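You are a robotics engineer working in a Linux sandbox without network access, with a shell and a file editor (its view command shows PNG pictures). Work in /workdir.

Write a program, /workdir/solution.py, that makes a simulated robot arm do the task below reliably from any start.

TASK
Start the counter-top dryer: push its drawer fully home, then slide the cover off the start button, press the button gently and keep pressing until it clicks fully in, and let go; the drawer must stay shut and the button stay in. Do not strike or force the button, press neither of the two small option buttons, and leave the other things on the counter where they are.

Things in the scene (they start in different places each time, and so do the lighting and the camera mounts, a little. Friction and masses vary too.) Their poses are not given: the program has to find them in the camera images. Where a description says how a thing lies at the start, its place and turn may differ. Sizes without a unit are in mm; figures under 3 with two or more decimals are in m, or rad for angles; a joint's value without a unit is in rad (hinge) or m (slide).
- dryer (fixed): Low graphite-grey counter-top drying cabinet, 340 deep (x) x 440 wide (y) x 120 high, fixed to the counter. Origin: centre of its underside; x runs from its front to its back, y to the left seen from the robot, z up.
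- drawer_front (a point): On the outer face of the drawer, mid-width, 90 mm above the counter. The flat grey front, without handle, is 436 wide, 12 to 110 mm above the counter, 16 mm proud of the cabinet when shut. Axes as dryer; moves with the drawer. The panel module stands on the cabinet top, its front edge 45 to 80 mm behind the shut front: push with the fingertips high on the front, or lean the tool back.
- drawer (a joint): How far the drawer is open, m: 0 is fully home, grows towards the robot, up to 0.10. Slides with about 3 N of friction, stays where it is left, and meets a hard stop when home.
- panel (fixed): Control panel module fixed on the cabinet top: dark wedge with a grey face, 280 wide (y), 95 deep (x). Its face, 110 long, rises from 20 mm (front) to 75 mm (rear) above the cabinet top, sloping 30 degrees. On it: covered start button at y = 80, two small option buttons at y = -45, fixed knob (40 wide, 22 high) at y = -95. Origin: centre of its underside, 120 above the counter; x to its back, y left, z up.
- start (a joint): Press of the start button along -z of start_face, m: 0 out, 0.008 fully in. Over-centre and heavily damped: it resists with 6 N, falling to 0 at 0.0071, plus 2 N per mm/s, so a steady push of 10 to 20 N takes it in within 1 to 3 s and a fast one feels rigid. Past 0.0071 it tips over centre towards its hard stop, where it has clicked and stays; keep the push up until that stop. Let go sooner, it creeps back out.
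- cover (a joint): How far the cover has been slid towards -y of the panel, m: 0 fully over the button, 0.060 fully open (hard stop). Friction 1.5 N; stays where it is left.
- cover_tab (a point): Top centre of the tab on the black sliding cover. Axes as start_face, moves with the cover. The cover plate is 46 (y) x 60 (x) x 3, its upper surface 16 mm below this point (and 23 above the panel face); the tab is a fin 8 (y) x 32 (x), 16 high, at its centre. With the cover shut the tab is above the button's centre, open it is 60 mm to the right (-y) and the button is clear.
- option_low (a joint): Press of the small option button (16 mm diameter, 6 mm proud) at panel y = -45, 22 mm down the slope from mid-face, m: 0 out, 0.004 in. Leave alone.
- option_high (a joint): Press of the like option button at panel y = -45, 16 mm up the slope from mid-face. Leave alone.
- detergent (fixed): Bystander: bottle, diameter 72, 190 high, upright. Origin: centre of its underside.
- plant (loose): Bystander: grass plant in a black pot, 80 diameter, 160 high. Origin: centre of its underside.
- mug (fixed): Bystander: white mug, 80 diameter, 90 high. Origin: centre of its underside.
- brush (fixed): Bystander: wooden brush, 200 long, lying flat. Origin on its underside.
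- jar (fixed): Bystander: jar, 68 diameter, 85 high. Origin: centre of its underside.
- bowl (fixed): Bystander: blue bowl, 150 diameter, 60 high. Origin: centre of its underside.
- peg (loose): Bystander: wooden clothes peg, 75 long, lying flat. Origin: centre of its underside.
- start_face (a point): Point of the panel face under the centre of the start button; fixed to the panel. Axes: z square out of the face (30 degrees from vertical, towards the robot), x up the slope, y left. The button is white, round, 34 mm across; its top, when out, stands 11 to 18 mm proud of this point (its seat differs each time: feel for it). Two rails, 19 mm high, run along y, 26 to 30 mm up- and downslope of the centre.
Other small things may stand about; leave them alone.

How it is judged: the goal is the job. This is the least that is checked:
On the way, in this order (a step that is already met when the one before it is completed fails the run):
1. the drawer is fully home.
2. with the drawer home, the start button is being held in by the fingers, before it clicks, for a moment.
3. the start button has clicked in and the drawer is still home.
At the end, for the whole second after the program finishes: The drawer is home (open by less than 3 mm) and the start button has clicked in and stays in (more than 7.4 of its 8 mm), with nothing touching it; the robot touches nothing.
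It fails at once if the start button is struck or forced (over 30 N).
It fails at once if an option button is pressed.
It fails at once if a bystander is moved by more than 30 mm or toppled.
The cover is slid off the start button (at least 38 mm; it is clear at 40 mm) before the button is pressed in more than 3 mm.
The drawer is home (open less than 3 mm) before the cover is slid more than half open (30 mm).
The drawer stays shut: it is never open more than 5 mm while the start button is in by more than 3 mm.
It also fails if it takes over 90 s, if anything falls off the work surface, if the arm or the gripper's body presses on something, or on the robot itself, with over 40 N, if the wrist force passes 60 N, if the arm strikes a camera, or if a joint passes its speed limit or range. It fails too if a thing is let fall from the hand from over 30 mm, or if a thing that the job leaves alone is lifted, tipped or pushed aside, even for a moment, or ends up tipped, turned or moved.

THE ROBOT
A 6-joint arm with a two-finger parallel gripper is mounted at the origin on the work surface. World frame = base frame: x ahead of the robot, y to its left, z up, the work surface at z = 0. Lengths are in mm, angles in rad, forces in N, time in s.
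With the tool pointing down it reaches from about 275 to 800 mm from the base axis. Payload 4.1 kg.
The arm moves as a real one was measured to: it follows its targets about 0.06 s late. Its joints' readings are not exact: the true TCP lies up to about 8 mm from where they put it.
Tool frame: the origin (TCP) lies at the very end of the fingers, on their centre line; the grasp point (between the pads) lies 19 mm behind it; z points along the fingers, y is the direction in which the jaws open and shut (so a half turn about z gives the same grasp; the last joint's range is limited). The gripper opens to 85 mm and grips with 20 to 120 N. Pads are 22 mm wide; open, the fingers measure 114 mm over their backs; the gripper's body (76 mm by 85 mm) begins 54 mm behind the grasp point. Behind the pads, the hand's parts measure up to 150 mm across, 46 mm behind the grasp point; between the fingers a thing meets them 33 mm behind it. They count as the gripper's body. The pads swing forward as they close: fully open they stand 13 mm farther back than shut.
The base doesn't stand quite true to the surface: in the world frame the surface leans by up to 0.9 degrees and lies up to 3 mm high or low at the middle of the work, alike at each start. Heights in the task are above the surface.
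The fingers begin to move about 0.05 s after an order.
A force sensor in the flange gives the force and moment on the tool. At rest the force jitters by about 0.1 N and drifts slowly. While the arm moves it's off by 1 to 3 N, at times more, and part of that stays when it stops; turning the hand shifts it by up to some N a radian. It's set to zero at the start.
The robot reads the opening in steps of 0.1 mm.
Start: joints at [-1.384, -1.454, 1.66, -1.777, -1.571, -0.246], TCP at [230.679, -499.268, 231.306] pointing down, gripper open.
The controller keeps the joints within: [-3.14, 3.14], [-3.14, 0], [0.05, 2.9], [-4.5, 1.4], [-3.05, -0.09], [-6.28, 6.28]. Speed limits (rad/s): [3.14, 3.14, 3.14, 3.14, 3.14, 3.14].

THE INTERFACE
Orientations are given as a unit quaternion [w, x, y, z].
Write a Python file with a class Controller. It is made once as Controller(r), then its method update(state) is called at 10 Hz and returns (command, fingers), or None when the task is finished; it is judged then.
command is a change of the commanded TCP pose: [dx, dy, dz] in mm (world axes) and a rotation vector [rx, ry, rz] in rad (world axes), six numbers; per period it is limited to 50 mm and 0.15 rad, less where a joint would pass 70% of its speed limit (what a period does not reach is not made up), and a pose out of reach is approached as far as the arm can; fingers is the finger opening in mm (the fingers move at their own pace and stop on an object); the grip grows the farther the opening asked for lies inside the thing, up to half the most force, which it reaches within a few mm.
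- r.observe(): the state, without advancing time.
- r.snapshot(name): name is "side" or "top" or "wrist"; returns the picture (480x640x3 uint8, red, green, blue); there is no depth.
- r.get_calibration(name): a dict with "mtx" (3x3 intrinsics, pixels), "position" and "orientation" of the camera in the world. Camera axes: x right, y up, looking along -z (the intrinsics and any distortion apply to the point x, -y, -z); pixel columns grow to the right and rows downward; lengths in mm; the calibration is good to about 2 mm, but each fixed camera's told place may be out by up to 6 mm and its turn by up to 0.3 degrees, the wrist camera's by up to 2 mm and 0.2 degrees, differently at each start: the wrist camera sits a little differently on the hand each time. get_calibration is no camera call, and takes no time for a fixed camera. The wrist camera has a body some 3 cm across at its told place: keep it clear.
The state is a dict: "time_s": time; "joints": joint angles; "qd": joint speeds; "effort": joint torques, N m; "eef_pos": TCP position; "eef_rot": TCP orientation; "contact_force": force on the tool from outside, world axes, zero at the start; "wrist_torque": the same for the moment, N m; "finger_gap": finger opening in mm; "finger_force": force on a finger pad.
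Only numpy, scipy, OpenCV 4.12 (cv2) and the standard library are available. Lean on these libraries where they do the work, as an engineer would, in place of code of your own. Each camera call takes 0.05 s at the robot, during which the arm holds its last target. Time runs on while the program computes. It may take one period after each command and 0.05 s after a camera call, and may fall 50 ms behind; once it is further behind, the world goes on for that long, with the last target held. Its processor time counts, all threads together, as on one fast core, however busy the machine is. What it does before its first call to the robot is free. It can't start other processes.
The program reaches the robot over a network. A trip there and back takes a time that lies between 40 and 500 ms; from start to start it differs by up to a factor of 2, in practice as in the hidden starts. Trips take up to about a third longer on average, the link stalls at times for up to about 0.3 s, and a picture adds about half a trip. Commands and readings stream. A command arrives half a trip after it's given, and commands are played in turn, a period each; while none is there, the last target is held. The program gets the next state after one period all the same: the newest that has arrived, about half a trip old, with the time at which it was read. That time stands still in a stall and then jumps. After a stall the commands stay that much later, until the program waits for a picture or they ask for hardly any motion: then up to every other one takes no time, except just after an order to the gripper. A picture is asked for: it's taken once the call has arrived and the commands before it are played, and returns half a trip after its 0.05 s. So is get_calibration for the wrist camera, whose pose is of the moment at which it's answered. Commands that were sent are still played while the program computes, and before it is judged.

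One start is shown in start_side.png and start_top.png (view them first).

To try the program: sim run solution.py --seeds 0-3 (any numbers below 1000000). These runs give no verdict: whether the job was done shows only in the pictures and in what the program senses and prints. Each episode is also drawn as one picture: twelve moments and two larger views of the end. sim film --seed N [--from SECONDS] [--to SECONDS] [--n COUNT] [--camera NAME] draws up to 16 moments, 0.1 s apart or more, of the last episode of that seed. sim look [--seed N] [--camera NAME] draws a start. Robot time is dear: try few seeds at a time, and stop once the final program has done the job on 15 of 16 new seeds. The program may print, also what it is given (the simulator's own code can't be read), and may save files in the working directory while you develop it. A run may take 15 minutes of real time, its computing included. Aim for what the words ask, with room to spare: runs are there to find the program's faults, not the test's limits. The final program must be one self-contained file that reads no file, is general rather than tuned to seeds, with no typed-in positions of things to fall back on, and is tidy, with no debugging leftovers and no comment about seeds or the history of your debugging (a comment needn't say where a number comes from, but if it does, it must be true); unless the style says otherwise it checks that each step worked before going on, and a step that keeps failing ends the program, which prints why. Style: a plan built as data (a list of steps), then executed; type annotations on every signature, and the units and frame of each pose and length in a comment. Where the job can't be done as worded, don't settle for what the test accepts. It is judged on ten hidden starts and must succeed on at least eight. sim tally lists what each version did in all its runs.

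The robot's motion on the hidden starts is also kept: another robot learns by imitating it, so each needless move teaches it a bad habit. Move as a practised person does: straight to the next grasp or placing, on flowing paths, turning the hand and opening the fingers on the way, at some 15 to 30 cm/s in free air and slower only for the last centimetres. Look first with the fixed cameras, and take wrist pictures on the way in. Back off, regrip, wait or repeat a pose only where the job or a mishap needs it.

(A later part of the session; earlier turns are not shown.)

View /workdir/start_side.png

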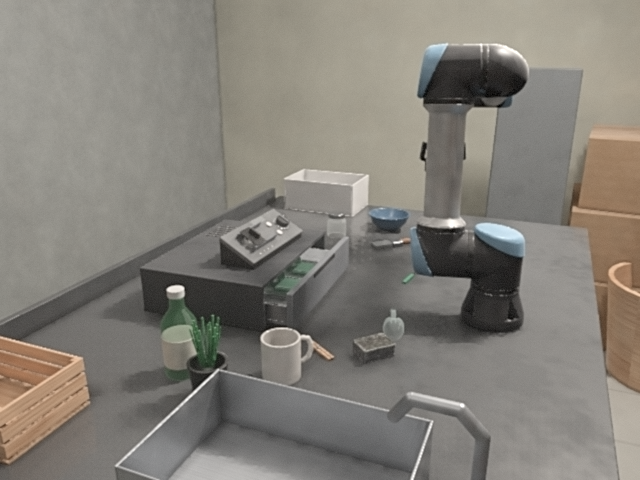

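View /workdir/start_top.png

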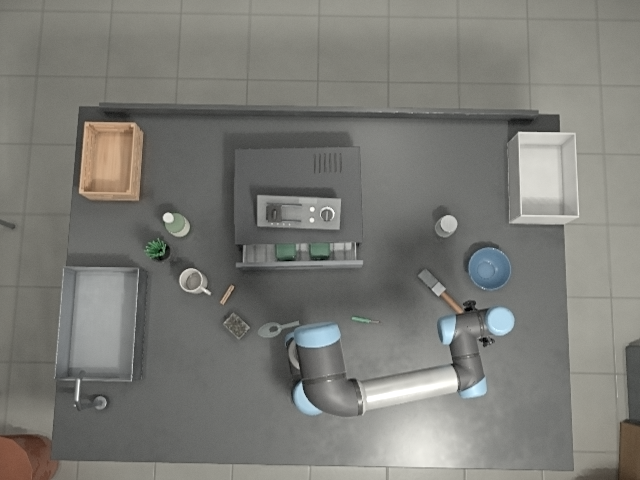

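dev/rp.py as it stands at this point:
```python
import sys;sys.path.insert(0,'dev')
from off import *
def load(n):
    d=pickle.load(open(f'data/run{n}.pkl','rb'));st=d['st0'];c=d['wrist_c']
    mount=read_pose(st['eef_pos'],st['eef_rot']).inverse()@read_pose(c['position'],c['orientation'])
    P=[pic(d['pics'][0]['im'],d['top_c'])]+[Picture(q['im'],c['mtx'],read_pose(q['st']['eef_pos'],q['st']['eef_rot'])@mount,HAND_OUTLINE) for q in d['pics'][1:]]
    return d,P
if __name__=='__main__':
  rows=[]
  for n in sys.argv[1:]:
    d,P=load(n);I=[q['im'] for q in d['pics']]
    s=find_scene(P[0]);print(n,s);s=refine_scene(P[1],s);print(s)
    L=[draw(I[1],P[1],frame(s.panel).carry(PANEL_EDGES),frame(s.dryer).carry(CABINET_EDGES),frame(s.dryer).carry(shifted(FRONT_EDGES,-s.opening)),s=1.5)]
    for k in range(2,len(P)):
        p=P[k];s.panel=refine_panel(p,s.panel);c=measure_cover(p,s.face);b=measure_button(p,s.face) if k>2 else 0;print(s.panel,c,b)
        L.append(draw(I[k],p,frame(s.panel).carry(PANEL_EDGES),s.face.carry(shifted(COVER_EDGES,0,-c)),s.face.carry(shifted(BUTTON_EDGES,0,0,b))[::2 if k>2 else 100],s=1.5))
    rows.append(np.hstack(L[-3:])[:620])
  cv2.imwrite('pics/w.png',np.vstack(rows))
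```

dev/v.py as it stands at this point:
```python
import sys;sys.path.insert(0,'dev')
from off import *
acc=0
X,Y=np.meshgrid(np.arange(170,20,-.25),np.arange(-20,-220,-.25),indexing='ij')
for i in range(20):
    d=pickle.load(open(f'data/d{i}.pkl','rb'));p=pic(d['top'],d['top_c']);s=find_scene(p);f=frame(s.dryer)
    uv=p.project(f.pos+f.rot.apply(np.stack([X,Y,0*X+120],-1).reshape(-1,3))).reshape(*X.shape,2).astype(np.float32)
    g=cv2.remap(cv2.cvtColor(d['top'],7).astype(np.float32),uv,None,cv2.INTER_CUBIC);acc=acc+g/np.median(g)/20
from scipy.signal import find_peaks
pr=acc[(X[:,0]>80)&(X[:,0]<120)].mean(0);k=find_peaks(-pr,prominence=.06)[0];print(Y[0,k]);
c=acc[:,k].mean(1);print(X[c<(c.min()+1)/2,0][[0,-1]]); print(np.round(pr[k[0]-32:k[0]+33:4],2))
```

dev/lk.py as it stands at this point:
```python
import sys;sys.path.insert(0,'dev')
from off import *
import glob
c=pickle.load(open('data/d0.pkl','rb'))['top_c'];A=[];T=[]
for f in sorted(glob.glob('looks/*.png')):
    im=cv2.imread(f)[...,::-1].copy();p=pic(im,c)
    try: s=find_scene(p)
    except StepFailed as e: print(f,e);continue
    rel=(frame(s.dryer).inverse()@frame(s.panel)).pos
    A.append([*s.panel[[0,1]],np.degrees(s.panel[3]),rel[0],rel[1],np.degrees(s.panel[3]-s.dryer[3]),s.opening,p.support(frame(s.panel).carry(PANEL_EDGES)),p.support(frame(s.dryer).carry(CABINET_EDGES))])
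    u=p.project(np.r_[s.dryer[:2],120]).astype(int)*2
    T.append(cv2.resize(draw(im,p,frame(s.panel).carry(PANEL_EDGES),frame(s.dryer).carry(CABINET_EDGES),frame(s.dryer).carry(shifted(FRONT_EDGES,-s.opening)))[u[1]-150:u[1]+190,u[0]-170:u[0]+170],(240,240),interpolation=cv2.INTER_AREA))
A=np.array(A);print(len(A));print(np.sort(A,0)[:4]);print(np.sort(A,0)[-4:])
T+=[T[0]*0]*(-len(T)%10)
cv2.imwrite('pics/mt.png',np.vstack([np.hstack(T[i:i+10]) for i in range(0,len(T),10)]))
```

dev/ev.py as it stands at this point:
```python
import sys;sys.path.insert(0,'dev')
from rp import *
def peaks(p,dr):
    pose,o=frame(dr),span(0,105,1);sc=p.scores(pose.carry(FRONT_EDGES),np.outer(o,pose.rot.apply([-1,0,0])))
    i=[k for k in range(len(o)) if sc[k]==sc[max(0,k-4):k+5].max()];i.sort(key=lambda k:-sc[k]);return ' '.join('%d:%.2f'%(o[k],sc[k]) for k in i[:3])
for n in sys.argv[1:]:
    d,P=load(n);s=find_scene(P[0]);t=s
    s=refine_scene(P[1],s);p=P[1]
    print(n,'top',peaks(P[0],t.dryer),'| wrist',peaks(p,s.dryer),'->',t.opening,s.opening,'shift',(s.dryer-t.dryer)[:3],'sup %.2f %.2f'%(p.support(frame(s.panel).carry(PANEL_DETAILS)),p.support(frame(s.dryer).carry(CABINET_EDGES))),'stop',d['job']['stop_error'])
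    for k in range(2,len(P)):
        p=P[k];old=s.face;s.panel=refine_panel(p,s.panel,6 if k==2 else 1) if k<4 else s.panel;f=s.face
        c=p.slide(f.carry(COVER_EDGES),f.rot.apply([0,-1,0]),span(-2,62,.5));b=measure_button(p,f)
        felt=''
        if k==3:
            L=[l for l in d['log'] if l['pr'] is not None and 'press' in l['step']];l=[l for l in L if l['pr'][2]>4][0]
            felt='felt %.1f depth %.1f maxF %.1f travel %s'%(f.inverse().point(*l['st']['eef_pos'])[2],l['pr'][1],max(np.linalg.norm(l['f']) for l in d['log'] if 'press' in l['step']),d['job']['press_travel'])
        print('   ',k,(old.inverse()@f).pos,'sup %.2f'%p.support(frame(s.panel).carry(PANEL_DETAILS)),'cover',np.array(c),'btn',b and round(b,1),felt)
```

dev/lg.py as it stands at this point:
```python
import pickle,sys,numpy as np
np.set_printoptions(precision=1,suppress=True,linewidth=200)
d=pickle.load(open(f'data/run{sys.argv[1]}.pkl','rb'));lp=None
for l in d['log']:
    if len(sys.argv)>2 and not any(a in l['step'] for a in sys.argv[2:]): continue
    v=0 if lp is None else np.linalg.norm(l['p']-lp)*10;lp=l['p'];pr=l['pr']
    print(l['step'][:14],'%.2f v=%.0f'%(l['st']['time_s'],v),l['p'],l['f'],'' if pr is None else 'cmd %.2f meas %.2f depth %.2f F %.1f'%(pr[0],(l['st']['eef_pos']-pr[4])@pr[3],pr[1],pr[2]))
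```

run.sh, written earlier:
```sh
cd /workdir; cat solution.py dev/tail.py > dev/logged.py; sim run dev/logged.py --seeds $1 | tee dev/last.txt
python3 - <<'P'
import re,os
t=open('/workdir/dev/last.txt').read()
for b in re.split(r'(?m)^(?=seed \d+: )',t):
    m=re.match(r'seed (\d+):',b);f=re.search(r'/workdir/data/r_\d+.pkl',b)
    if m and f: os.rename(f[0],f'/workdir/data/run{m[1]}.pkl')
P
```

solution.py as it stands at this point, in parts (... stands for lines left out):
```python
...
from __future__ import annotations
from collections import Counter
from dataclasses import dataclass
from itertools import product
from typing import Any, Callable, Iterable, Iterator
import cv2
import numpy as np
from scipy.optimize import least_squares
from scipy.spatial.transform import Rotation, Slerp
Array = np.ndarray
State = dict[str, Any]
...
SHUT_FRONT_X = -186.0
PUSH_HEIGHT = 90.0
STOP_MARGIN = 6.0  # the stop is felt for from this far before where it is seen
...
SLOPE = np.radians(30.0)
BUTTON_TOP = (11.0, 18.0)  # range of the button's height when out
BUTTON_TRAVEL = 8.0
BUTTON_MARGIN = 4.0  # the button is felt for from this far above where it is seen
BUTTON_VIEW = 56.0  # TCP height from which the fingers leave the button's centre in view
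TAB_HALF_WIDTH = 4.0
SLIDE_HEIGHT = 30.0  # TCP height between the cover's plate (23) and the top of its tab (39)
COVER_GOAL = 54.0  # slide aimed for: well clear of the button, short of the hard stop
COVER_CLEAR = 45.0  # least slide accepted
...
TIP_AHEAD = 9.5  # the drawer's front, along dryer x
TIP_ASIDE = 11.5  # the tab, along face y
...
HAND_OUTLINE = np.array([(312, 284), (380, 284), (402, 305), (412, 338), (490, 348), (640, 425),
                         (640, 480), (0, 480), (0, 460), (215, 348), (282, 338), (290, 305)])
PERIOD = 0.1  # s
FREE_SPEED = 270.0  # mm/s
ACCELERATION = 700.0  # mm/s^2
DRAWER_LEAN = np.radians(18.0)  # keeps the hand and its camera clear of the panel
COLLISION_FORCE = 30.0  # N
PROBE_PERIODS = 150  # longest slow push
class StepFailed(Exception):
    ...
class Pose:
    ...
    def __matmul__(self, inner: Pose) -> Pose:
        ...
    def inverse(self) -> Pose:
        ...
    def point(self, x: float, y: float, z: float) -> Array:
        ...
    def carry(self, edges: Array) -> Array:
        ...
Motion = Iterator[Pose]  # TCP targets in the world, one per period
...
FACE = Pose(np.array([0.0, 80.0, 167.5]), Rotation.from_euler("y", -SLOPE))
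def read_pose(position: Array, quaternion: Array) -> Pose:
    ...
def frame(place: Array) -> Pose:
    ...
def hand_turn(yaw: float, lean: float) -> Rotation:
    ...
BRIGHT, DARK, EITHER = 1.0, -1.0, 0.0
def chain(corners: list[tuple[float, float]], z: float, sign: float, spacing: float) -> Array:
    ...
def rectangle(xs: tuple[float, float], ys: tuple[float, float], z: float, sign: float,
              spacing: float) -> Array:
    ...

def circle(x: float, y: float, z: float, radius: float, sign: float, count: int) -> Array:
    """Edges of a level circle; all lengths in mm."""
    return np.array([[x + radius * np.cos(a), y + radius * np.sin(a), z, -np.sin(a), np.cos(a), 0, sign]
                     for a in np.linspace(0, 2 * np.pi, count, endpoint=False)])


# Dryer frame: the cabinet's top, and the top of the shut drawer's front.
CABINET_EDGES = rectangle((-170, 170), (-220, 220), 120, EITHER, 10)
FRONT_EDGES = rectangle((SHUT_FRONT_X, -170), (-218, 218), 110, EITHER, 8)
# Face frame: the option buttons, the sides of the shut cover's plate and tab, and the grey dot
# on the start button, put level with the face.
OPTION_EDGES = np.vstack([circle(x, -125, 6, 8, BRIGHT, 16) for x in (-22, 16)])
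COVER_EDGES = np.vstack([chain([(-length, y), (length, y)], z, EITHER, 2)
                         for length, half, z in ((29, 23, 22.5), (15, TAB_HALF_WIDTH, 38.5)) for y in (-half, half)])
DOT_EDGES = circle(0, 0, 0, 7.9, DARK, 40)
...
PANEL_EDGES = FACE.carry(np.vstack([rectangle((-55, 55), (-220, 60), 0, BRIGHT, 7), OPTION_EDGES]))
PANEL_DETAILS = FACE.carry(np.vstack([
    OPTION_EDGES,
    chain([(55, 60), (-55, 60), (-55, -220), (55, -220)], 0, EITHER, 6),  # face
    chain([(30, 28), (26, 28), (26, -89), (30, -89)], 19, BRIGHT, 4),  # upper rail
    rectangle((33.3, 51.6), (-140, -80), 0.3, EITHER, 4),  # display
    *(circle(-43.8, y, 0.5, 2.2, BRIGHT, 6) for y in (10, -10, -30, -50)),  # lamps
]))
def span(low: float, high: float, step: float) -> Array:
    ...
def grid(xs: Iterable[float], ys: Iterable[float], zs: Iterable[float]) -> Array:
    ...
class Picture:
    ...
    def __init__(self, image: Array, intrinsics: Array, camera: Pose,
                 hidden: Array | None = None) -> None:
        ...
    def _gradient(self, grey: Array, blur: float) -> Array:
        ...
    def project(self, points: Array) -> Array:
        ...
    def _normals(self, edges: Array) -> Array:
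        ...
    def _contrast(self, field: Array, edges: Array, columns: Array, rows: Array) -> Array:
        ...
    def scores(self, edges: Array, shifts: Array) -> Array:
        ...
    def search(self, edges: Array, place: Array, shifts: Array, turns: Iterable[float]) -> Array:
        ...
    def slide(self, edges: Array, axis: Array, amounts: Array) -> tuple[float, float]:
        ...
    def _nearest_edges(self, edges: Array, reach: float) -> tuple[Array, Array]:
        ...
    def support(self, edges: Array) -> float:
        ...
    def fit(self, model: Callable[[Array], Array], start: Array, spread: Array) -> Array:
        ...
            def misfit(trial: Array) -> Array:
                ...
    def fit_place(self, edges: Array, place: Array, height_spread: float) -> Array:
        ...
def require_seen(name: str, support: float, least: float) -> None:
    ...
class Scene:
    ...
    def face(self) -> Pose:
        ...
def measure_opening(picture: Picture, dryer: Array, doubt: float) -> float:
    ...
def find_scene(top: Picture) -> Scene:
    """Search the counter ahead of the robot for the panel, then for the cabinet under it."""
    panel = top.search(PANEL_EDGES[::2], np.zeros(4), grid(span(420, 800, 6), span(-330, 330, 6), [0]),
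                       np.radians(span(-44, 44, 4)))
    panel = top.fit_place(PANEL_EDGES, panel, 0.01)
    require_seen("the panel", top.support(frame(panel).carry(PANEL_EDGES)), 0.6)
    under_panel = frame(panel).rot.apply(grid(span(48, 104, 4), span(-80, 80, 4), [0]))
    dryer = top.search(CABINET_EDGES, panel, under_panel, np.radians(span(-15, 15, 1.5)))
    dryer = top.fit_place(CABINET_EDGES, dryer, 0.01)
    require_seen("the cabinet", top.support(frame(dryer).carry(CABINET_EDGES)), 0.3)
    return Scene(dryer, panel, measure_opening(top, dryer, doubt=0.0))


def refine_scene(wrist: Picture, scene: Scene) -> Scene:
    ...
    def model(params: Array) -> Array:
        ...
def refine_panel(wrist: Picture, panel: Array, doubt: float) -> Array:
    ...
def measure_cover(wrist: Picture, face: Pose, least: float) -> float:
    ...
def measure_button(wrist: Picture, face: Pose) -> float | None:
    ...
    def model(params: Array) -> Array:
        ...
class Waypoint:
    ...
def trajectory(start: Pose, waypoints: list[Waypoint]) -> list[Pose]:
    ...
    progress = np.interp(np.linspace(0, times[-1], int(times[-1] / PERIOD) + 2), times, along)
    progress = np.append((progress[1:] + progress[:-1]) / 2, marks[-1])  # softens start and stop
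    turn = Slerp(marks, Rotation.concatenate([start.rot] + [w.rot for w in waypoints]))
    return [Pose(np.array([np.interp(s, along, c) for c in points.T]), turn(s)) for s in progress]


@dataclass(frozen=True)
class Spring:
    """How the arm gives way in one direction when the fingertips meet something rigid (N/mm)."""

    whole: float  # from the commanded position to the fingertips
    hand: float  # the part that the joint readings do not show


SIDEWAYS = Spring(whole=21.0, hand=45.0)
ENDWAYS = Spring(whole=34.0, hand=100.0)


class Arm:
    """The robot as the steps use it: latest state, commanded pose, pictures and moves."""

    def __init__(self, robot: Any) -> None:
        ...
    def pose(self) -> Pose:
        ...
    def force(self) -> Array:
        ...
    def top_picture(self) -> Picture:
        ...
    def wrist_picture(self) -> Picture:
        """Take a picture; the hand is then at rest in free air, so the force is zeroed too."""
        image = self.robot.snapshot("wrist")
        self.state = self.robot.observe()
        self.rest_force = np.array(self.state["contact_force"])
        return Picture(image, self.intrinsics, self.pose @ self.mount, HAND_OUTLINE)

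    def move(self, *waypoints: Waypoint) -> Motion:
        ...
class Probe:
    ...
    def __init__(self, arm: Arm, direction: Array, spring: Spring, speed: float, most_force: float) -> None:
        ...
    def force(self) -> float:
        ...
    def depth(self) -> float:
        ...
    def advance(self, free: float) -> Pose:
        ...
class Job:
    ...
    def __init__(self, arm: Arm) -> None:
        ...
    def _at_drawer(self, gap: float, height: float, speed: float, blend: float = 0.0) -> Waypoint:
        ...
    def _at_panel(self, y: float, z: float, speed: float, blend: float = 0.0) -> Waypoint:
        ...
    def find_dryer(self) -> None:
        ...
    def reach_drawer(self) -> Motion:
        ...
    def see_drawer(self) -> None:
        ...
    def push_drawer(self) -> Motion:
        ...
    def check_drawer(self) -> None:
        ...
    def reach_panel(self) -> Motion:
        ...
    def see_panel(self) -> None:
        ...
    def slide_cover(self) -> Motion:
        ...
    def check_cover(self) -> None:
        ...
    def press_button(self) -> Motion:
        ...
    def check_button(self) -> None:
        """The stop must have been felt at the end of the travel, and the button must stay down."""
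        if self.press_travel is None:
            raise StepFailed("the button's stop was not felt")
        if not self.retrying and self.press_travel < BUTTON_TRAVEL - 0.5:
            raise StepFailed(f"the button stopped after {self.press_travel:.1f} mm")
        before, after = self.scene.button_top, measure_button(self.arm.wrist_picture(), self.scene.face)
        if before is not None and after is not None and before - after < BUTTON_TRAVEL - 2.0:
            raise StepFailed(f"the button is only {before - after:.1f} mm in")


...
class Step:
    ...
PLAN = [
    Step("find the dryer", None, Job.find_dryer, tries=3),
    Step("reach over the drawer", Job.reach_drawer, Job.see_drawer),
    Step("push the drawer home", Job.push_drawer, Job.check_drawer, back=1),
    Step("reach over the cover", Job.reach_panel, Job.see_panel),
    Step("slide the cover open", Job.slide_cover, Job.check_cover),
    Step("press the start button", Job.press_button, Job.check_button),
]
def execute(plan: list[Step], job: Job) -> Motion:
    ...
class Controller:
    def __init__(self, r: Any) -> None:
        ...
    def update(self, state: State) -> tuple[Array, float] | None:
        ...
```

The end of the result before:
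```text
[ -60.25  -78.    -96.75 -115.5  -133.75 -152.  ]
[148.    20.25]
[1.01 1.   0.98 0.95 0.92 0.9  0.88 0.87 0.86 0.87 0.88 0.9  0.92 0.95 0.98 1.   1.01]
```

```bash
cd /workdir; cat > dev/v.py <<'E'
import sys;sys.path.insert(0,'dev')
from rp import *
X,Y=np.meshgrid(np.arange(170,20,-.25),np.arange(-20,-220,-.25),indexing='ij')
def rect(p,im,s):
    f=frame(s);uv=p.project(f.pos+f.rot.apply(np.stack([X,Y,0*X+120],-1).reshape(-1,3))).reshape(*X.shape,2).astype(np.float32)
    return cv2.remap(cv2.cvtColor(im,7).astype(np.float32),uv,None,cv2.INTER_CUBIC)
acc=0
for i in range(20):
    d=pickle.load(open(f'data/d{i}.pkl','rb'));p=pic(d['top'],d['top_c']);g=rect(p,d['top'],find_scene(p).dryer);acc=acc+g/np.median(g)/20
d,P=load(6);w=rect(P[2],d['pics'][2]['im'],d['scene']['dryer'])
cv2.imwrite('pics/z1.png',np.hstack([np.clip((acc-.7)*500,0,255),w*1.5]))
E
python3 dev/v.py
```

View /workdir/pics/z1.png

```text
[ WARN:0@9.682] global loadsave.cpp:1063 imwrite_ Unsupported depth image for selected encoder is fallbacked to CV_8U.
```

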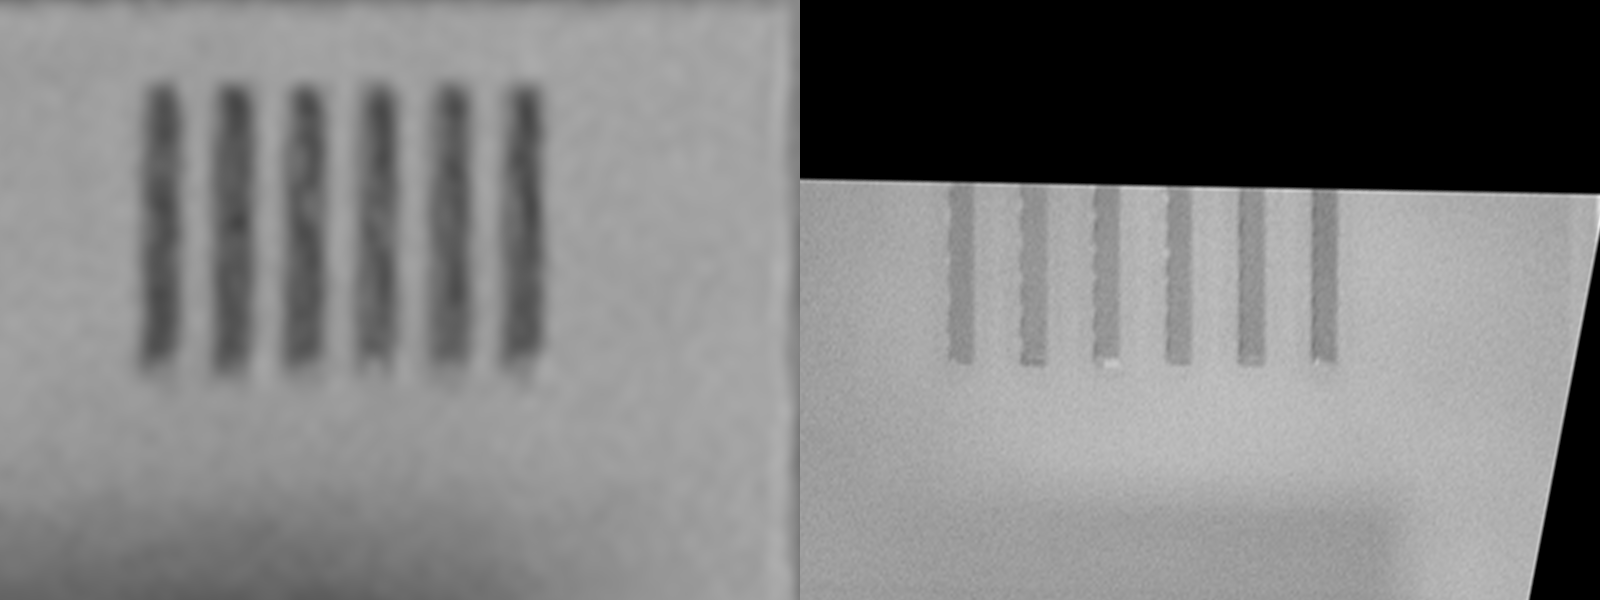

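```bash
cd /workdir; python3 - <<'E'
s=open('solution.py').read()
def R(a,b):
    global s
    assert s.count(a)==1,a
    s=s.replace(a,b)
R("# Dryer frame: the cabinet's top, and the top","# Dryer frame: the cabinet's top, its six vent slots, and the top")
R("FRONT_EDGES = rect","""VENT_EDGES = np.vstack([rectangle((78, 149), (y - 4, y + 4), 120, DARK, 14) for y in -60 - 18.2 * np.arange(6)])
FRONT_EDGES = rect""")
R("grid(span(48, 104, 4), span(-80, 80, 4), [0]))","grid(span(58, 94, 3), span(-63, 63, 3), [0]))")
R("top.search(CABINET_EDGES, panel, under_panel, np.radians(span(-15, 15, 1.5)))","top.search(np.vstack([CABINET_EDGES, VENT_EDGES]), panel, under_panel,\n                       np.radians(span(-13, 13, 1)))")
open('solution.py','w').write(s)
E
for s in $(seq 280 319); do f=$(sim look --seed $s --camera top | sed 's/picture: //'); mv $f looks/$s.png; done; python3 dev/lk.py; python3 dev/off.py 2>/dev/null| head -20
```

```text
120
[[ 547.13 -207.05  -30.76  -81.08  -38.63   -8.59   28.      0.9     0.67]
 [ 553.16 -190.95  -27.6   -80.69  -37.1    -8.56   30.      0.95    0.67]
 [ 562.15 -188.71  -23.19  -79.74  -36.86   -8.38   31.      0.95    0.68]
 [ 567.73 -183.5   -22.79  -79.69  -36.52   -8.22   31.      0.97    0.69]]
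[[665.61 145.2   20.93 -68.55  37.04   7.93  63.     1.     0.99]
 [673.44 150.65  22.1  -68.51  37.31   8.05  64.     1.     0.99]
 [674.67 152.87  25.   -68.37  38.3    8.1   70.     1.     0.99]
 [675.73 154.49  25.52 -67.84  39.58   8.23  72.     1.     1.  ]]
0 [676.23  56.46  -0.    -0.19] [612.55 102.52   0.    -0.12] 59.0 [1.   0.93 0.85 0.53]
1 [715.4   27.4   -0.    -0.04] [639.92  22.99  -0.    -0.07] 45.0 [1.   0.96 0.73 0.61]
2 [ 704.73 -109.39   -0.     -0.37] [643.56 -65.43   0.    -0.5 ] 48.0 [1.   0.86 0.8  0.61]
3 [663.96  44.59   0.     0.1 ] [586.99  31.48   0.     0.  ] 53.0 [1.   0.91 1.   0.57]
4 [709.52 -34.22  -0.    -0.09] [636.58 -36.51  -0.    -0.18] 50.0 [1.   0.93 0.84 0.57]
5 [622.88 155.68  -0.    -0.03] [544.55 148.57  -0.    -0.17] 40.0 [1.   0.97 0.96 0.6 ]
6 [684.9  -22.85  -0.    -0.01] [607.12 -44.76  -0.    -0.02] 42.0 [0.97 0.92 0.78 0.59]
7 [639.67  74.94   0.    -0.07] [564.57 109.48   0.     0.02] 32.0 [1.  0.9 1.  0.6]
8 [710.2   17.32  -0.     0.02] [640.33   8.61   0.    -0.02] 52.0 [1.   0.95 0.92 0.59]
9 [ 707.58 -109.18   -0.      0.03] [635.36 -77.56   0.     0.15] 60.0 [1.   0.92 0.8  0.61]
10 [730.03 -25.91   0.    -0.16] [652.97 -43.8   -0.    -0.05] 37.0 [1.   0.91 0.98 0.6 ]
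11 [621.52 122.4   -0.    -0.01] [544.82 158.48  -0.    -0.11] 36.0 [1.   0.97 0.89 0.61]
12 [656.31 193.28   0.     0.18] [583.91 160.82  -0.     0.07] 75.0 [1.   0.92 0.85 0.61]
13 [732.27  40.24   0.     0.01] [652.87  75.     0.    -0.14] 41.0 [1.   0.9  0.91 0.62]
14 [ 675.63 -121.82    0.      0.07] [ 603.21 -121.04    0.      0.14] 35.0 [0.99 0.96 1.   0.62]
15 [621.75 124.93  -0.    -0.08] [545.33 102.24   0.    -0.13] 38.0 [0.99 0.93 0.95 0.59]
16 [691.21  13.57  -0.    -0.14] [615.94 -12.4   -0.    -0.02] 56.0 [1.   0.74 0.78 0.61]
17 [683.19 121.82  -0.     0.08] [607.71 102.62  -0.     0.1 ] 47.0 [1.   0.87 0.86 0.53]
18 [687.39 -16.65  -0.    -0.12] [619.47  -6.55  -0.    -0.1 ] 35.0 [1.   0.9  0.76 0.51]
19 [714.91  76.38  -0.    -0.15] [642.35 108.23  -0.    -0.15] 56.0 [1.   0.89 0.89 0.5 ]
```

```bash
cd /workdir; for s in 206 211 230 231 242 277; do bash dev/run.sh $s | grep -v -e drawn -e '^1 run' -e printed -e /workdir/data; done; python3 dev/ev.py 206 211 230 231 242 277
```

```bash
cd /workdir; cat solution.py | sed -n '1,345p'; awk 'length>110{print FILENAME": "FNR": "length}' solution.py
```

```text
seed 206: ran (20.22 s, 0.33 s of it while the program computed)
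  peaks (forces smoothed over 0.04 s; joint_speed as a share of its limit): {'wrist_N': 27.64, 'joint_speed': 0.28}
    The drawer is home, the cover is open and the start button has clicked in.
    {'retrying': False, 'stop_error': 0.9794041568795624, 'press_travel': 8.234873003028317} {'dryer': [690.91, 104.09, -6.56, 0.24], 'panel': [630.21, 57.76, -6.0, 0.34], 'opening': 53.0, 'button_top': 13.11}
seed 211: ran (19.17 s, 0.3 s of it while the program computed)
  peaks (forces smoothed over 0.04 s; joint_speed as a share of its limit): {'wrist_N': 30.59, 'joint_speed': 0.29}
    The drawer is home, the cover is open and the start button has clicked in.
    {'retrying': False, 'stop_error': 2.1598569417632945, 'press_travel': 8.262611642185592} {'dryer': [649.44, -129.29, -4.49, -0.06], 'panel': [576.32, -88.5, -3.9, -0.05], 'opening': 50.0, 'button_top': 11.81}
seed 230: ran (19.62 s, 0.36 s of it while the program computed)
  peaks (forces smoothed over 0.04 s; joint_speed as a share of its limit): {'wrist_N': 25.42, 'joint_speed': 0.27}
    The drawer is home, the cover is open and the start button has clicked in.
    {'retrying': False, 'stop_error': 0.6677808611656602, 'press_travel': 8.37749301253577} {'dryer': [707.29, -68.13, -4.24, 0.13], 'panel': [625.51, -45.61, -4.44, 0.25], 'opening': 53.0, 'button_top': 13.11}
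seed 231: ran (19.34 s, 0.21 s of it while the program computed)
  peaks (forces smoothed over 0.04 s; joint_speed as a share of its limit): {'wrist_N': 29.5, 'joint_speed': 0.27}
    The drawer is home, the cover is open and the start button has clicked in.
    {'retrying': False, 'stop_error': -0.607022073499758, 'press_travel': 8.20519578172394} {'dryer': [719.18, 57.74, -5.3, 0.04], 'panel': [643.12, 49.78, -4.36, -0.07], 'opening': 61.0, 'button_top': 17.28}
seed 242: ran (20.69 s, 0.55 s of it while the program computed)
  peaks (forces smoothed over 0.04 s; joint_speed as a share of its limit): {'wrist_N': 30.32, 'joint_speed': 0.27}
    The drawer is home, the cover is open and the start button has clicked in.
    {'retrying': False, 'stop_error': -1.390458500470781, 'press_travel': 8.293157990693933} {'dryer': [672.49, 70.34, -6.0, -0.05], 'panel': [597.31, 61.26, -4.48, -0.01], 'opening': 42.0, 'button_top': 13.05}
seed 277: ran (20.25 s, 0.28 s of it while the program computed)
  peaks (forces smoothed over 0.04 s; joint_speed as a share of its limit): {'wrist_N': 28.19, 'joint_speed': 0.25}
    The drawer is home, the cover is open and the start button has clicked in.
    {'retrying': False, 'stop_error': -0.30275180919557343, 'press_travel': 8.070173152944747} {'dryer': [698.03, -120.44, -5.71, -0.42], 'panel': [631.72, -84.16, -4.35, -0.53], 'opening': 34.0, 'button_top': 19.51}
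206 top 52:0.79 64:0.73 75:0.62 | wrist 50:0.58 36:0.44 64:0.36 -> 52.0 53.0 shift [ 1.4  -5.77 -6.56] sup 1.00 0.77 stop 0.9794041568795624
    2 [ 1.11 -1.25  0.74] sup 0.98 cover [2.5  0.68] btn None 
    3 [-1.64 -0.06  0.21] sup 0.88 cover [55.    0.82] btn 13.1 felt 13.1 depth 3.9 maxF 16.5 travel 8.234873003028317
    4 [0. 0. 0.] sup 0.75 cover [56.    0.92] btn 5.8 
211 top 51:0.69 0:0.65 74:0.62 | wrist 50:0.67 33:0.51 62:0.47 -> 51.0 50.0 shift [ 7.12  1.99 -4.49] sup 1.00 0.69 stop 2.1598569417632945
    2 [-0.29 -1.44  0.08] sup 0.77 cover [3.  0.7] btn None 
    3 [-0.84  0.    1.25] sup 0.87 cover [55.    0.83] btn 11.8 felt 11.1 depth 4.6 maxF 16.9 travel 8.262611642185592
    4 [0. 0. 0.] sup 0.66 cover [55.5  0.8] btn 5.2 
230 top 71:0.83 55:0.80 86:0.69 | wrist 53:0.76 37:0.50 67:0.49 -> 71.0 53.0 shift [-14.4   -8.77  -4.24] sup 1.00 0.83 stop 0.6677808611656602
    2 [-0.6  -1.28  0.02] sup 0.91 cover [4.5  0.95] btn None 
    3 [-1.05 -0.26  0.71] sup 0.89 cover [53.5   0.88] btn 13.1 felt 10.6 depth 6.4 maxF 18.1 travel 8.37749301253577
    4 [0. 0. 0.] sup 0.77 cover [54.5   0.95] btn 5.2 
231 top 61:0.90 71:0.75 84:0.62 | wrist 60:0.79 45:0.48 75:0.47 -> 61.0 61.0 shift [-12.82   2.88  -5.3 ] sup 1.00 1.00 stop -0.607022073499758
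    2 [ 0.67 -1.42  0.16] sup 0.71 cover [8.5  0.94] btn None 
    3 [-0.82 -0.07  1.  ] sup 0.71 cover [54.5   0.81] btn 17.3 felt 14.3 depth 6.9 maxF 15.3 travel 8.20519578172394
    4 [0. 0. 0.] sup 0.67 cover [55.    0.84] btn 9.6 
242 top 40:0.91 52:0.80 65:0.68 | wrist 41:0.68 55:0.50 0:0.45 -> 40.0 42.0 shift [-3.95 -8.62 -6.  ] sup 1.00 0.78 stop -1.390458500470781
    2 [ 1.08 -0.57  0.65] sup 0.91 cover [1.5  0.76] btn None 
    3 [-1.23  0.21  1.19] sup 0.87 cover [54.    0.62] btn 13.0 felt 10.8 depth 6.1 maxF 14.9 travel 8.293157990693933
    4 [0. 0. 0.] sup 0.79 cover [54.5   0.71] btn 5.3 
277 top 33:0.91 54:0.72 43:0.72 | wrist 32:0.75 17:0.52 47:0.49 -> 33.0 34.0 shift [-12.96  -1.49  -5.71] sup 0.97 0.96 stop -0.30275180919557343
    2 [ 1.47 -0.76  0.15] sup 0.80 cover [9.5  0.94] btn None 
    3 [-0.85 -0.04  1.06] sup 0.77 cover [54.5   0.78] btn 19.5 felt 17.8 depth 5.6 maxF 15.3 travel 8.070173152944747
    4 [0. 0. 0.] sup 0.69 cover [55.    0.76] btn 11.5
```

```text
"""Start the counter-top dryer: shut its drawer, slide the cover aside, press the start button.

The top camera finds the dryer and its panel by matching outlines to the picture's edges, and
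wrist pictures on the way in refine them. All three moves are made with the shut fingertips.

Units: mm, rad, N, s. Frames:
  world    robot base: x ahead, y left, z up.
  dryer    centre of the cabinet's underside: x to its back, y left, z up.
  panel    on the counter, under the panel's centre: x to its back, y left, z up.
  face     the panel's face under the start button's centre: x up the slope, y left, z out.
  tool     TCP: z along the fingers, x towards the wrist camera.
A "place" is [x, y, z, yaw] of the dryer or panel frame in the world.
"""
from __future__ import annotations

from collections import Counter
from dataclasses import dataclass
from itertools import product
from typing import Any, Callable, Iterable, Iterator

import cv2
import numpy as np
from scipy.optimize import least_squares
from scipy.spatial.transform import Rotation, Slerp

Array = np.ndarray
State = dict[str, Any]

# The drawer (mm, dryer frame).
SHUT_FRONT_X = -186.0
PUSH_HEIGHT = 90.0
STOP_MARGIN = 6.0  # the stop is felt for from this far before where it is seen
# The panel (mm, face frame).
SLOPE = np.radians(30.0)
BUTTON_TOP = (11.0, 18.0)  # range of the button's height when out
BUTTON_TRAVEL = 8.0
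BUTTON_MARGIN = 4.0  # the button is felt for from this far above where it is seen
BUTTON_VIEW = 56.0  # TCP height from which the fingers leave the button's centre in view
TAB_HALF_WIDTH = 4.0
SLIDE_HEIGHT = 30.0  # TCP height between the cover's plate (23) and the top of its tab (39)
COVER_GOAL = 54.0  # slide aimed for: well clear of the button, short of the hard stop
COVER_CLEAR = 45.0  # least slide accepted
# How far from the TCP the shut fingertips touch things (mm).
TIP_AHEAD = 9.5  # the drawer's front, along dryer x
TIP_ASIDE = 11.5  # the tab, along face y
# Where the shut hand hides the scene in a wrist picture (pixels: column, row).
HAND_OUTLINE = np.array([(312, 284), (380, 284), (402, 305), (412, 338), (490, 348), (640, 425),
                         (640, 480), (0, 480), (0, 460), (215, 348), (282, 338), (290, 305)])

PERIOD = 0.1  # s
FREE_SPEED = 270.0  # mm/s
ACCELERATION = 700.0  # mm/s^2
DRAWER_LEAN = np.radians(18.0)  # keeps the hand and its camera clear of the panel
COLLISION_FORCE = 30.0  # N
PROBE_PERIODS = 150  # longest slow push


class StepFailed(Exception):
    """A step did not work; the message says why."""


# ---------------------------------------------------------------------------------- geometry

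@dataclass(frozen=True)
class Pose:
    """Position (mm) and orientation of a frame in its parent frame."""

    pos: Array
    rot: Rotation

    def __matmul__(self, inner: Pose) -> Pose:
        return Pose(self.pos + self.rot.apply(inner.pos), self.rot * inner.rot)

    def inverse(self) -> Pose:
        return Pose(-self.rot.inv().apply(self.pos), self.rot.inv())

    def point(self, x: float, y: float, z: float) -> Array:
        """A point of this frame (mm), in the parent frame."""
        return self.pos + self.rot.apply([x, y, z])

    def carry(self, edges: Array) -> Array:
        """Edges of this frame, in the parent frame."""
        turn = self.rot.as_matrix().T
        return np.hstack([edges[:, :3] @ turn + self.pos, edges[:, 3:6] @ turn, edges[:, 6:]])


Motion = Iterator[Pose]  # TCP targets in the world, one per period

# The face frame in the panel frame.
FACE = Pose(np.array([0.0, 80.0, 167.5]), Rotation.from_euler("y", -SLOPE))


def read_pose(position: Array, quaternion: Array) -> Pose:
    """Pose from a position (mm) and a [w, x, y, z] quaternion."""
    return Pose(np.array(position, float), Rotation.from_quat(quaternion, scalar_first=True))


def frame(place: Array) -> Pose:
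    """World pose of a place [x, y, z (mm), yaw (rad)]."""
    return Pose(np.array(place[:3]), Rotation.from_rotvec([0.0, 0.0, place[3]]))


def hand_turn(yaw: float, lean: float) -> Rotation:
    """World orientation of a tool that points down and, by `lean`, towards heading `yaw` (rad)."""
    return Rotation.from_euler("ZYX", [yaw, -lean, np.pi])


# ---------------------------------------------------------------------------------- outlines
# Edges are rows of [point (mm), unit tangent, sign]. Outlines run anticlockwise seen from
# above; the sign tells whether the inside is the brighter side.

BRIGHT, DARK, EITHER = 1.0, -1.0, 0.0


def chain(corners: list[tuple[float, float]], z: float, sign: float, spacing: float) -> Array:
    """Edges along level straight lines through the corners (x, y); all lengths in mm."""
    points = np.array([(x, y, z) for x, y in corners], float)
    rows = []
    for start, side in zip(points, np.diff(points, axis=0)):
        length = np.linalg.norm(side)
        count = max(1, round(length / spacing))
        rows += [[*(start + side * (i + 0.5) / count), *(side / length), sign] for i in range(count)]
    return np.array(rows)


def rectangle(xs: tuple[float, float], ys: tuple[float, float], z: float, sign: float,
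              spacing: float) -> Array:
    """Edges of a level rectangle; all lengths in mm."""
    return chain([(xs[i], ys[j]) for i, j in ((0, 0), (1, 0), (1, 1), (0, 1), (0, 0))], z, sign, spacing)


def circle(x: float, y: float, z: float, radius: float, sign: float, count: int) -> Array:
    """Edges of a level circle; all lengths in mm."""
    return np.array([[x + radius * np.cos(a), y + radius * np.sin(a), z, -np.sin(a), np.cos(a), 0, sign]
                     for a in np.linspace(0, 2 * np.pi, count, endpoint=False)])


# Dryer frame: the cabinet's top, its six vent slots, and the top of the shut drawer's front.
CABINET_EDGES = rectangle((-170, 170), (-220, 220), 120, EITHER, 10)
VENT_EDGES = np.vstack([rectangle((78, 149), (y - 4, y + 4), 120, DARK, 14) for y in -60 - 18.2 * np.arange(6)])
FRONT_EDGES = rectangle((SHUT_FRONT_X, -170), (-218, 218), 110, EITHER, 8)
# Face frame: the option buttons, the sides of the shut cover's plate and tab, and the grey dot
# on the start button, put level with the face.
OPTION_EDGES = np.vstack([circle(x, -125, 6, 8, BRIGHT, 16) for x in (-22, 16)])
COVER_EDGES = np.vstack([chain([(-length, y), (length, y)], z, EITHER, 2)
                         for length, half, z in ((29, 23, 22.5), (15, TAB_HALF_WIDTH, 38.5)) for y in (-half, half)])
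DOT_EDGES = circle(0, 0, 0, 7.9, DARK, 40)
# Panel frame: the panel from afar, and from close by, where its bevelled rear edge looks double.
PANEL_EDGES = FACE.carry(np.vstack([rectangle((-55, 55), (-220, 60), 0, BRIGHT, 7), OPTION_EDGES]))
PANEL_DETAILS = FACE.carry(np.vstack([
    OPTION_EDGES,
    chain([(55, 60), (-55, 60), (-55, -220), (55, -220)], 0, EITHER, 6),  # face
    chain([(30, 28), (26, 28), (26, -89), (30, -89)], 19, BRIGHT, 4),  # upper rail
    rectangle((33.3, 51.6), (-140, -80), 0.3, EITHER, 4),  # display
    *(circle(-43.8, y, 0.5, 2.2, BRIGHT, 6) for y in (10, -10, -30, -50)),  # lamps
]))


# ---------------------------------------------------------------------------------- vision

def span(low: float, high: float, step: float) -> Array:
    """Values from low to high, both included."""
    return np.arange(low, high + step / 2, step)


def grid(xs: Iterable[float], ys: Iterable[float], zs: Iterable[float]) -> Array:
    """All combinations, as rows of [x, y, z]."""
    return np.array(list(product(xs, ys, zs)), float)


class Picture:
    """A picture's edges and its camera; matches outlines given in the world frame."""

    def __init__(self, image: Array, intrinsics: Array, camera: Pose,
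                 hidden: Array | None = None) -> None:
        """`camera`: world pose, looking along -z; `hidden`: polygon to ignore (pixels)."""
        self.origin = camera.pos
        self.to_pixels = camera.rot.as_matrix() @ np.diag([1, -1, -1]) @ np.asarray(intrinsics).T
        grey = cv2.cvtColor(image, cv2.COLOR_RGB2GRAY).astype(np.float32)
        self.usable = np.zeros(grey.shape, np.uint8)
        self.usable[3:-3, 3:-3] = 1
        if hidden is not None:
            cv2.fillPoly(self.usable, [hidden], 0)
        self.gradient = self._gradient(grey, 0.8)
        # Broad edges, all of nearly the same strength, for searching on a grid.
        broad = self._gradient(grey, 1.2)
        self.direction = broad / (cv2.magnitude(broad[..., 0], broad[..., 1])[..., None] + 0.015)

    def _gradient(self, grey: Array, blur: float) -> Array:
        """Change of brightness per pixel, as a share of the brightness nearby."""
        smooth = cv2.GaussianBlur(grey, (0, 0), blur)
        weight = self.usable / (cv2.blur(grey, (21, 21)) + 10)
        return cv2.merge([cv2.Sobel(smooth, -1, dx, 1 - dx, scale=1 / 8) * weight for dx in (1, 0)])

    def project(self, points: Array) -> Array:
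        """Pixels of world points (mm)."""
        rays = (points - self.origin) @ self.to_pixels
        return rays[..., :2] / rays[..., 2:]

    def _normals(self, edges: Array) -> Array:
        """Unit vectors in the picture, across each edge towards the outline's inside."""
        along = self.project(edges[:, :3] + edges[:, 3:6]) - self.project(edges[:, :3])
        return along[:, ::-1] * [1, -1] / np.linalg.norm(along, axis=1, keepdims=True)

    def _contrast(self, field: Array, edges: Array, columns: Array, rows: Array) -> Array:
        """Gradient across each edge (last axis) at the given pixels, positive where it suits."""
        found = cv2.remap(field, columns.astype(np.float32), rows.astype(np.float32), cv2.INTER_LINEAR)
        normals, sign = self._normals(edges).astype(np.float32), edges[:, 6].astype(np.float32)
        across = found[..., 0] * normals[:, 0] + found[..., 1] * normals[:, 1]
        return np.where(sign == EITHER, np.abs(across), across * sign)

    def scores(self, edges: Array, shifts: Array) -> Array:
        """How well the edges match (at most 1) when moved by each world shift (mm)."""
        rays = ((edges[:, :3] - self.origin) @ self.to_pixels).astype(np.float32)
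        moves = (shifts @ self.to_pixels).astype(np.float32)
        u, v, depth = (moves[:, i, None] + rays[:, i] for i in range(3))
        return self._contrast(self.direction, edges, u / depth, v / depth).mean(axis=1)

    def search(self, edges: Array, place: Array, shifts: Array, turns: Iterable[float]) -> Array:
        """Best place for an outline, among world shifts (mm) and turns (rad) of `place`."""
        best_score, best = -np.inf, place
        for turn in turns:
            scores = self.scores(frame(place + [0, 0, 0, turn]).carry(edges), shifts)
            if scores.max() > best_score:
                best_score, best = scores.max(), place + [*shifts[scores.argmax()], turn]
        return best

    def slide(self, edges: Array, axis: Array, amounts: Array) -> tuple[float, float]:
        """Amount (mm) along a world axis that puts edges on the sharpest ones, and their support."""
        pixels = self.project(edges[:, :3] + amounts[:, None, None] * axis)
        contrast = self._contrast(self.gradient, edges, pixels[..., 0], pixels[..., 1])
        amount = amounts[np.tanh(contrast / 0.1).mean(axis=1).argmax()]
        return float(amount), self.support(Pose(amount * axis, Rotation.identity()).carry(edges))

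    def _nearest_edges(self, edges: Array, reach: float) -> tuple[Array, Array]:
        """Offset (pixels) to the best edge within `reach` of each point, and whether it is clear."""
        offsets = span(-reach, reach, 0.25)
        pixels = self.project(edges[:, :3]) + offsets[:, None, None] * self._normals(edges)
        contrast = self._contrast(self.gradient, edges, pixels[..., 0], pixels[..., 1])
        peak = (contrast * (1 - 0.3 * (offsets[:, None] / reach) ** 2)).argmax(axis=0)
        return offsets[peak], (contrast.max(axis=0) > 0.012) & (np.abs(offsets[peak]) < reach)

    def support(self, edges: Array) -> float:
        """Share of the outline's part in view that lies on an edge of the picture."""
        pixels = self.project(edges[:, :3]).astype(np.float32)
        in_view = cv2.remap(self.usable, pixels[None], None, cv2.INTER_NEAREST)[0] > 0
        offsets, clear = self._nearest_edges(edges, 3.0)
        return float((clear & in_view & (np.abs(offsets) <= 1.5)).sum() / max(in_view.sum(), 20))

    def fit(self, model: Callable[[Array], Array], start: Array, spread: Array) -> Array:
        """Parameters that lay the model's edges on the picture's; `spread`: how far `start` may err."""
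        params = start
        for reach in (6.0, 4.0, 2.5):
            edges = model(params)
            offsets, clear = self._nearest_edges(edges, reach)
            normals = self._normals(edges)[clear]
            targets = self.project(edges[clear, :3]) + offsets[clear, None] * normals

            def misfit(trial: Array) -> Array:
                errors = ((self.project(model(trial)[clear, :3]) - targets) * normals).sum(axis=1)
                return np.concatenate([errors, (trial - start) / spread])

            params = least_squares(misfit, params, loss="cauchy", f_scale=reach / 3, x_scale=spread,
                                   ftol=1e-3, max_nfev=10).x
        return params

    def fit_place(self, edges: Array, place: Array, height_spread: float) -> Array:
        """Refined place of an outline whose height is known to `height_spread` (mm)."""
        return self.fit(lambda p: frame(p).carry(edges), place, np.array([10, 10, height_spread, 0.05]))


def require_seen(name: str, support: float, least: float) -> None:
    if support < least:
        raise StepFailed(f"{name} is not clearly seen ({support:.0%} of its outline)")


@dataclass
class Scene:
    """What is known about the dryer."""

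    dryer: Array  # place
    panel: Array  # place
    opening: float  # of the drawer, mm
    button_top: float | None = None  # as seen before pressing, mm along face z

    @property
    def face(self) -> Pose:
        """World pose of the face frame."""
        return frame(self.panel) @ FACE


def measure_opening(picture: Picture, dryer: Array, doubt: float) -> float:
    """How far the drawer is open (mm): the widest that scores within a share `doubt` of the best."""
    pose, openings = frame(dryer), span(0, 105, 1)
    scores = picture.scores(pose.carry(FRONT_EDGES), np.outer(openings, pose.rot.apply([-1, 0, 0])))
    return float(openings[scores >= (1 - doubt) * scores.max()][-1])


def find_scene(top: Picture) -> Scene:
    """Search the counter ahead of the robot for the panel, then for the cabinet under it."""
    panel = top.search(PANEL_EDGES[::2], np.zeros(4), grid(span(420, 800, 6), span(-330, 330, 6), [0]),
                       np.radians(span(-44, 44, 4)))
    panel = top.fit_place(PANEL_EDGES, panel, 0.01)
    require_seen("the panel", top.support(frame(panel).carry(PANEL_EDGES)), 0.6)
    under_panel = frame(panel).rot.apply(grid(span(58, 94, 3), span(-63, 63, 3), [0]))
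    dryer = top.search(np.vstack([CABINET_EDGES, VENT_EDGES]), panel, under_panel,
                       np.radians(span(-13, 13, 1)))
    dryer = top.fit_place(CABINET_EDGES, dryer, 0.01)
    require_seen("the cabinet", top.support(frame(dryer).carry(CABINET_EDGES)), 0.3)
    return Scene(dryer, panel, measure_opening(top, dryer, doubt=0.0))


def refine_scene(wrist: Picture, scene: Scene) -> Scene:
    """Refine the places of cabinet and panel, and the opening, from above the drawer."""

    def model(params: Array) -> Array:
        """params: the dryer's place, then the panel's x, y (mm) and yaw (rad) in the world."""
        return np.vstack([frame(params[:4]).carry(CABINET_EDGES),
                          frame(params[[4, 5, 2, 6]]).carry(PANEL_DETAILS)])

    params = np.concatenate([scene.dryer, scene.panel[[0, 1, 3]]])
    shifts = grid(span(-26, 26, 2), span(-26, 26, 2), span(-15, 15, 5))
    x, y, z = shifts[wrist.scores(model(params)[::2], shifts).argmax()]
    params = wrist.fit(model, params + [x, y, z, 0, x, y, 0], np.array([10, 3, 10, 0.03, 10, 10, 0.03]))
    dryer, panel = params[:4], params[[4, 5, 2, 6]]
    require_seen("the panel", wrist.support(frame(panel).carry(PANEL_DETAILS)), 0.4)
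    require_seen("the cabinet", wrist.support(frame(dryer).carry(CABINET_EDGES)), 0.3)
    # Taking the drawer for more open than it is does no harm; the reverse lands the hand on it.
    return Scene(dryer, panel, measure_opening(wrist, dryer, doubt=0.2))


def refine_panel(wrist: Picture, panel: Array, doubt: float) -> Array:
    """Refine the panel's place from close above it, searching `doubt` (mm) around the given one."""
    near = span(-doubt, doubt, 1)
    panel = wrist.search(PANEL_DETAILS, panel, grid(near, near, near[::2]), [0.0])
    panel = wrist.fit_place(PANEL_DETAILS, panel, doubt)
    require_seen("the panel", wrist.support(frame(panel).carry(PANEL_DETAILS)), 0.4)
    return panel


def measure_cover(wrist: Picture, face: Pose, least: float) -> float:
    """How far the cover is slid open (mm), given that it is at least `least`."""
    slid, support = wrist.slide(face.carry(COVER_EDGES), face.rot.apply([0, -1, 0]), span(least, 62, 0.5))
    require_seen("the cover", support, 0.25)
    return slid
solution.py: 140: 112
solution.py: 146: 117
```

```bash
cd /workdir; python3 - <<'E'
import pickle,glob,numpy as np
E=[];ST=[]
for f in glob.glob('data/run*.pkl'):
    d=pickle.load(open(f,'rb'));P=np.array([l['p'] for l in d['log']])
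    for q in d['pics'][1:]: E.append(np.linalg.norm(P-q['st']['eef_pos'],axis=1).min())
    t=np.array([l['st']['time_s'] for l in d['log']]);ST.append(int((np.diff(t)<0.03).sum()))
print(len(E),np.round(np.sort(E)[-6:],2),'stalled periods per run',ST)
s=open('solution.py').read()
def R(a,b):
    global s
    assert s.count(a)==1,a
    s=s.replace(a,b)
R("""VENT_EDGES = np.vstack([rectangle((78, 149), (y - 4, y + 4), 120, DARK, 14) for y in -60 - 18.2 * np.arange(6)])""",
"""VENT_EDGES = np.vstack([rectangle((78, 149), (y - 4, y + 4), 120, DARK, 14)
                        for y in np.linspace(-151, -60, 6)])""")
R("""COVER_EDGES = np.vstack([chain([(-length, y), (length, y)], z, EITHER, 2)
                         for length, half, z in ((29, 23, 22.5), (15, TAB_HALF_WIDTH, 38.5)) for y in (-half, half)])""",
"""COVER_EDGES = np.vstack([chain([(-x, side * y), (x, side * y)], z, EITHER, 2)
                         for x, y, z in ((29, 23, 22.5), (15, TAB_HALF_WIDTH, 38.5)) for side in (-1, 1)])""")
R("grid(span(-26, 26, 2), span(-26, 26, 2)","grid(span(-30, 30, 2), span(-30, 30, 2)")
R("before - after < BUTTON_TRAVEL - 2.0","before - after < BUTTON_TRAVEL - 3.0")
R("""        return Picture(image, self.intrinsics, self.pose @ self.mount, HAND_OUTLINE)""","""        # The picture is taken once the commands are played, whereas the state may be older.
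        return Picture(image, self.intrinsics, self.target @ self.mount, HAND_OUTLINE)""")
R("""class Spring:
    \"\"\"How the arm gives way in one direction when the fingertips meet something rigid (N/mm).\"\"\"
""","""class Spring:
    \"\"\"Stiffness (N/mm) in one direction when the fingertips meet something rigid.\"\"\"
""")
R("SIDEWAYS = Spring(whole=21.0, hand=45.0)","SIDEWAYS = Spring(whole=21.0, hand=45.0)  # pushing the drawer")
R("ENDWAYS = Spring(whole=34.0, hand=100.0)","ENDWAYS = Spring(whole=34.0, hand=100.0)  # pressing the button")
open('solution.py','w').write(s)
E
cat > dev/inj.py <<'E'

def _once(f):
    n=[0]
    def g(job):
        f(job);n[0]+=1
        if n[0]==1: raise StepFailed('injected')
    return g
def _slide(job):
    global COVER_GOAL
    COVER_GOAL=54.0 if job.retrying else 22.0
    yield from Job.slide_cover(job)
def _press(job):
    global PROBE_PERIODS
    PROBE_PERIODS=150 if job.retrying else 26
    yield from Job.press_button(job)
from dataclasses import replace as _rp
PLAN[2]=_rp(PLAN[2],check=_once(PLAN[2].check));PLAN[3]=_rp(PLAN[3],check=_once(PLAN[3].check))
PLAN[4]=_rp(PLAN[4],move=_slide);PLAN[5]=_rp(PLAN[5],move=_press)
E
cat solution.py dev/inj.py dev/tail.py > dev/faults.py; sim run dev/faults.py --seeds 30 | tee dev/last.txt; mv $(grep -o '/workdir/data/r_.*pkl' dev/last.txt) data/run30.pkl; python3 dev/lg.py 30 press | awk '{print $4,$5,$(NF-2),$(NF-1),$NF}' | tail -100 | awk 'NR%3==0' | tr '\n' ';'
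```

```text
58 [0.13 0.14 0.14 0.14 0.16 0.17] stalled periods per run [2, 0, 3, 1, 0, 2, 0, 0, 0, 0, 2, 0, 2, 1, 0]
seed 30: ran (40.72 s, 0.42 s of it while the program computed)
  peaks (forces smoothed over 0.04 s; joint_speed as a share of its limit): {'wrist_N': 32.16, 'joint_speed': 0.29}
  printed:
    Could not push the drawer home (try 1 of 2): injected.
    Could not reach over the cover (try 1 of 2): injected.
    Could not slide the cover open (try 1 of 2): the cover is only 24 mm open.
    Could not press the start button (try 1 of 2): the button's stop was not felt.
    The drawer is home, the cover is open and the start button has clicked in.
    {'retrying': True, 'stop_error': 0.8993541725501029, 'press_travel': 8.073761217727217} {'dryer': [694.13, -29.82, -5.55, -0.08], 'panel': [624.25, 5.67, -6.02, -0.2], 'opening': 19.0, 'button_top': 12.38}
    /workdir/data/r_16787095896.pkl
seed 30 drawn, picture: /workdir/pics/film_39_30.png
1 run
29.14 v=1 [-0.4 -0.4 0.4];29.44 v=1 [-0.9 -0.2 0.5];29.73 v=1 [-2.6 -0.3 2.1];30.03 v=1 [-8.2 -0.4 5.7];30.34 v=1 [-7.2 -0.2 5.2];30.64 v=1 [-7.1 -0. 5.3];30.94 v=1 -0. 5. ];31.24 v=1 [-7. 0. 5.2];31.54 v=1 0.2 5. ];31.84 v=1 [-6.6 0.2 4.8];32.13 v=1 [-6.2 0. 4.8];32.44 v=1 [-6.7 0.2 4.5];32.74 v=1 [-6.3 0.3 4.8];33.04 v=1 [-6. 0.3 4.9];33.34 v=1 [-5.8 0.2 4.1];33.64 v=1 [-5.6 0.2 4.1];33.93 v=1 [-5.2 0.4 4.3];34.24 v=1 [-4.9 0.9 3.7];34.54 v=1 [-4.9 0.4 3.7];34.83 v=1 [-4.9 0.2 3.8];35.14 v=1 [-5. -0. 3.2];35.44 v=1 [-4.5 0.1 3.7];35.73 v=1 [-4.3 0.2 3.5];36.03 v=1 -0.1 3. ];36.34 v=1 -0.1 3. ];36.63 v=1 [-3.7 -0.1 2.9];36.93 v=1 [-3. -0.1 2.6];37.24 v=1 [-2.5 -0.2 2.3];37.54 v=1 [-2.5 -0. 2.2];37.84 v=2 [-1.6 -0.2 1.8];38.14 v=0 -0.4 6. ];38.44 v=116 [-11.2 -0.3 9.2];38.73 v=62 0.2 -0.5 -0.1];
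```

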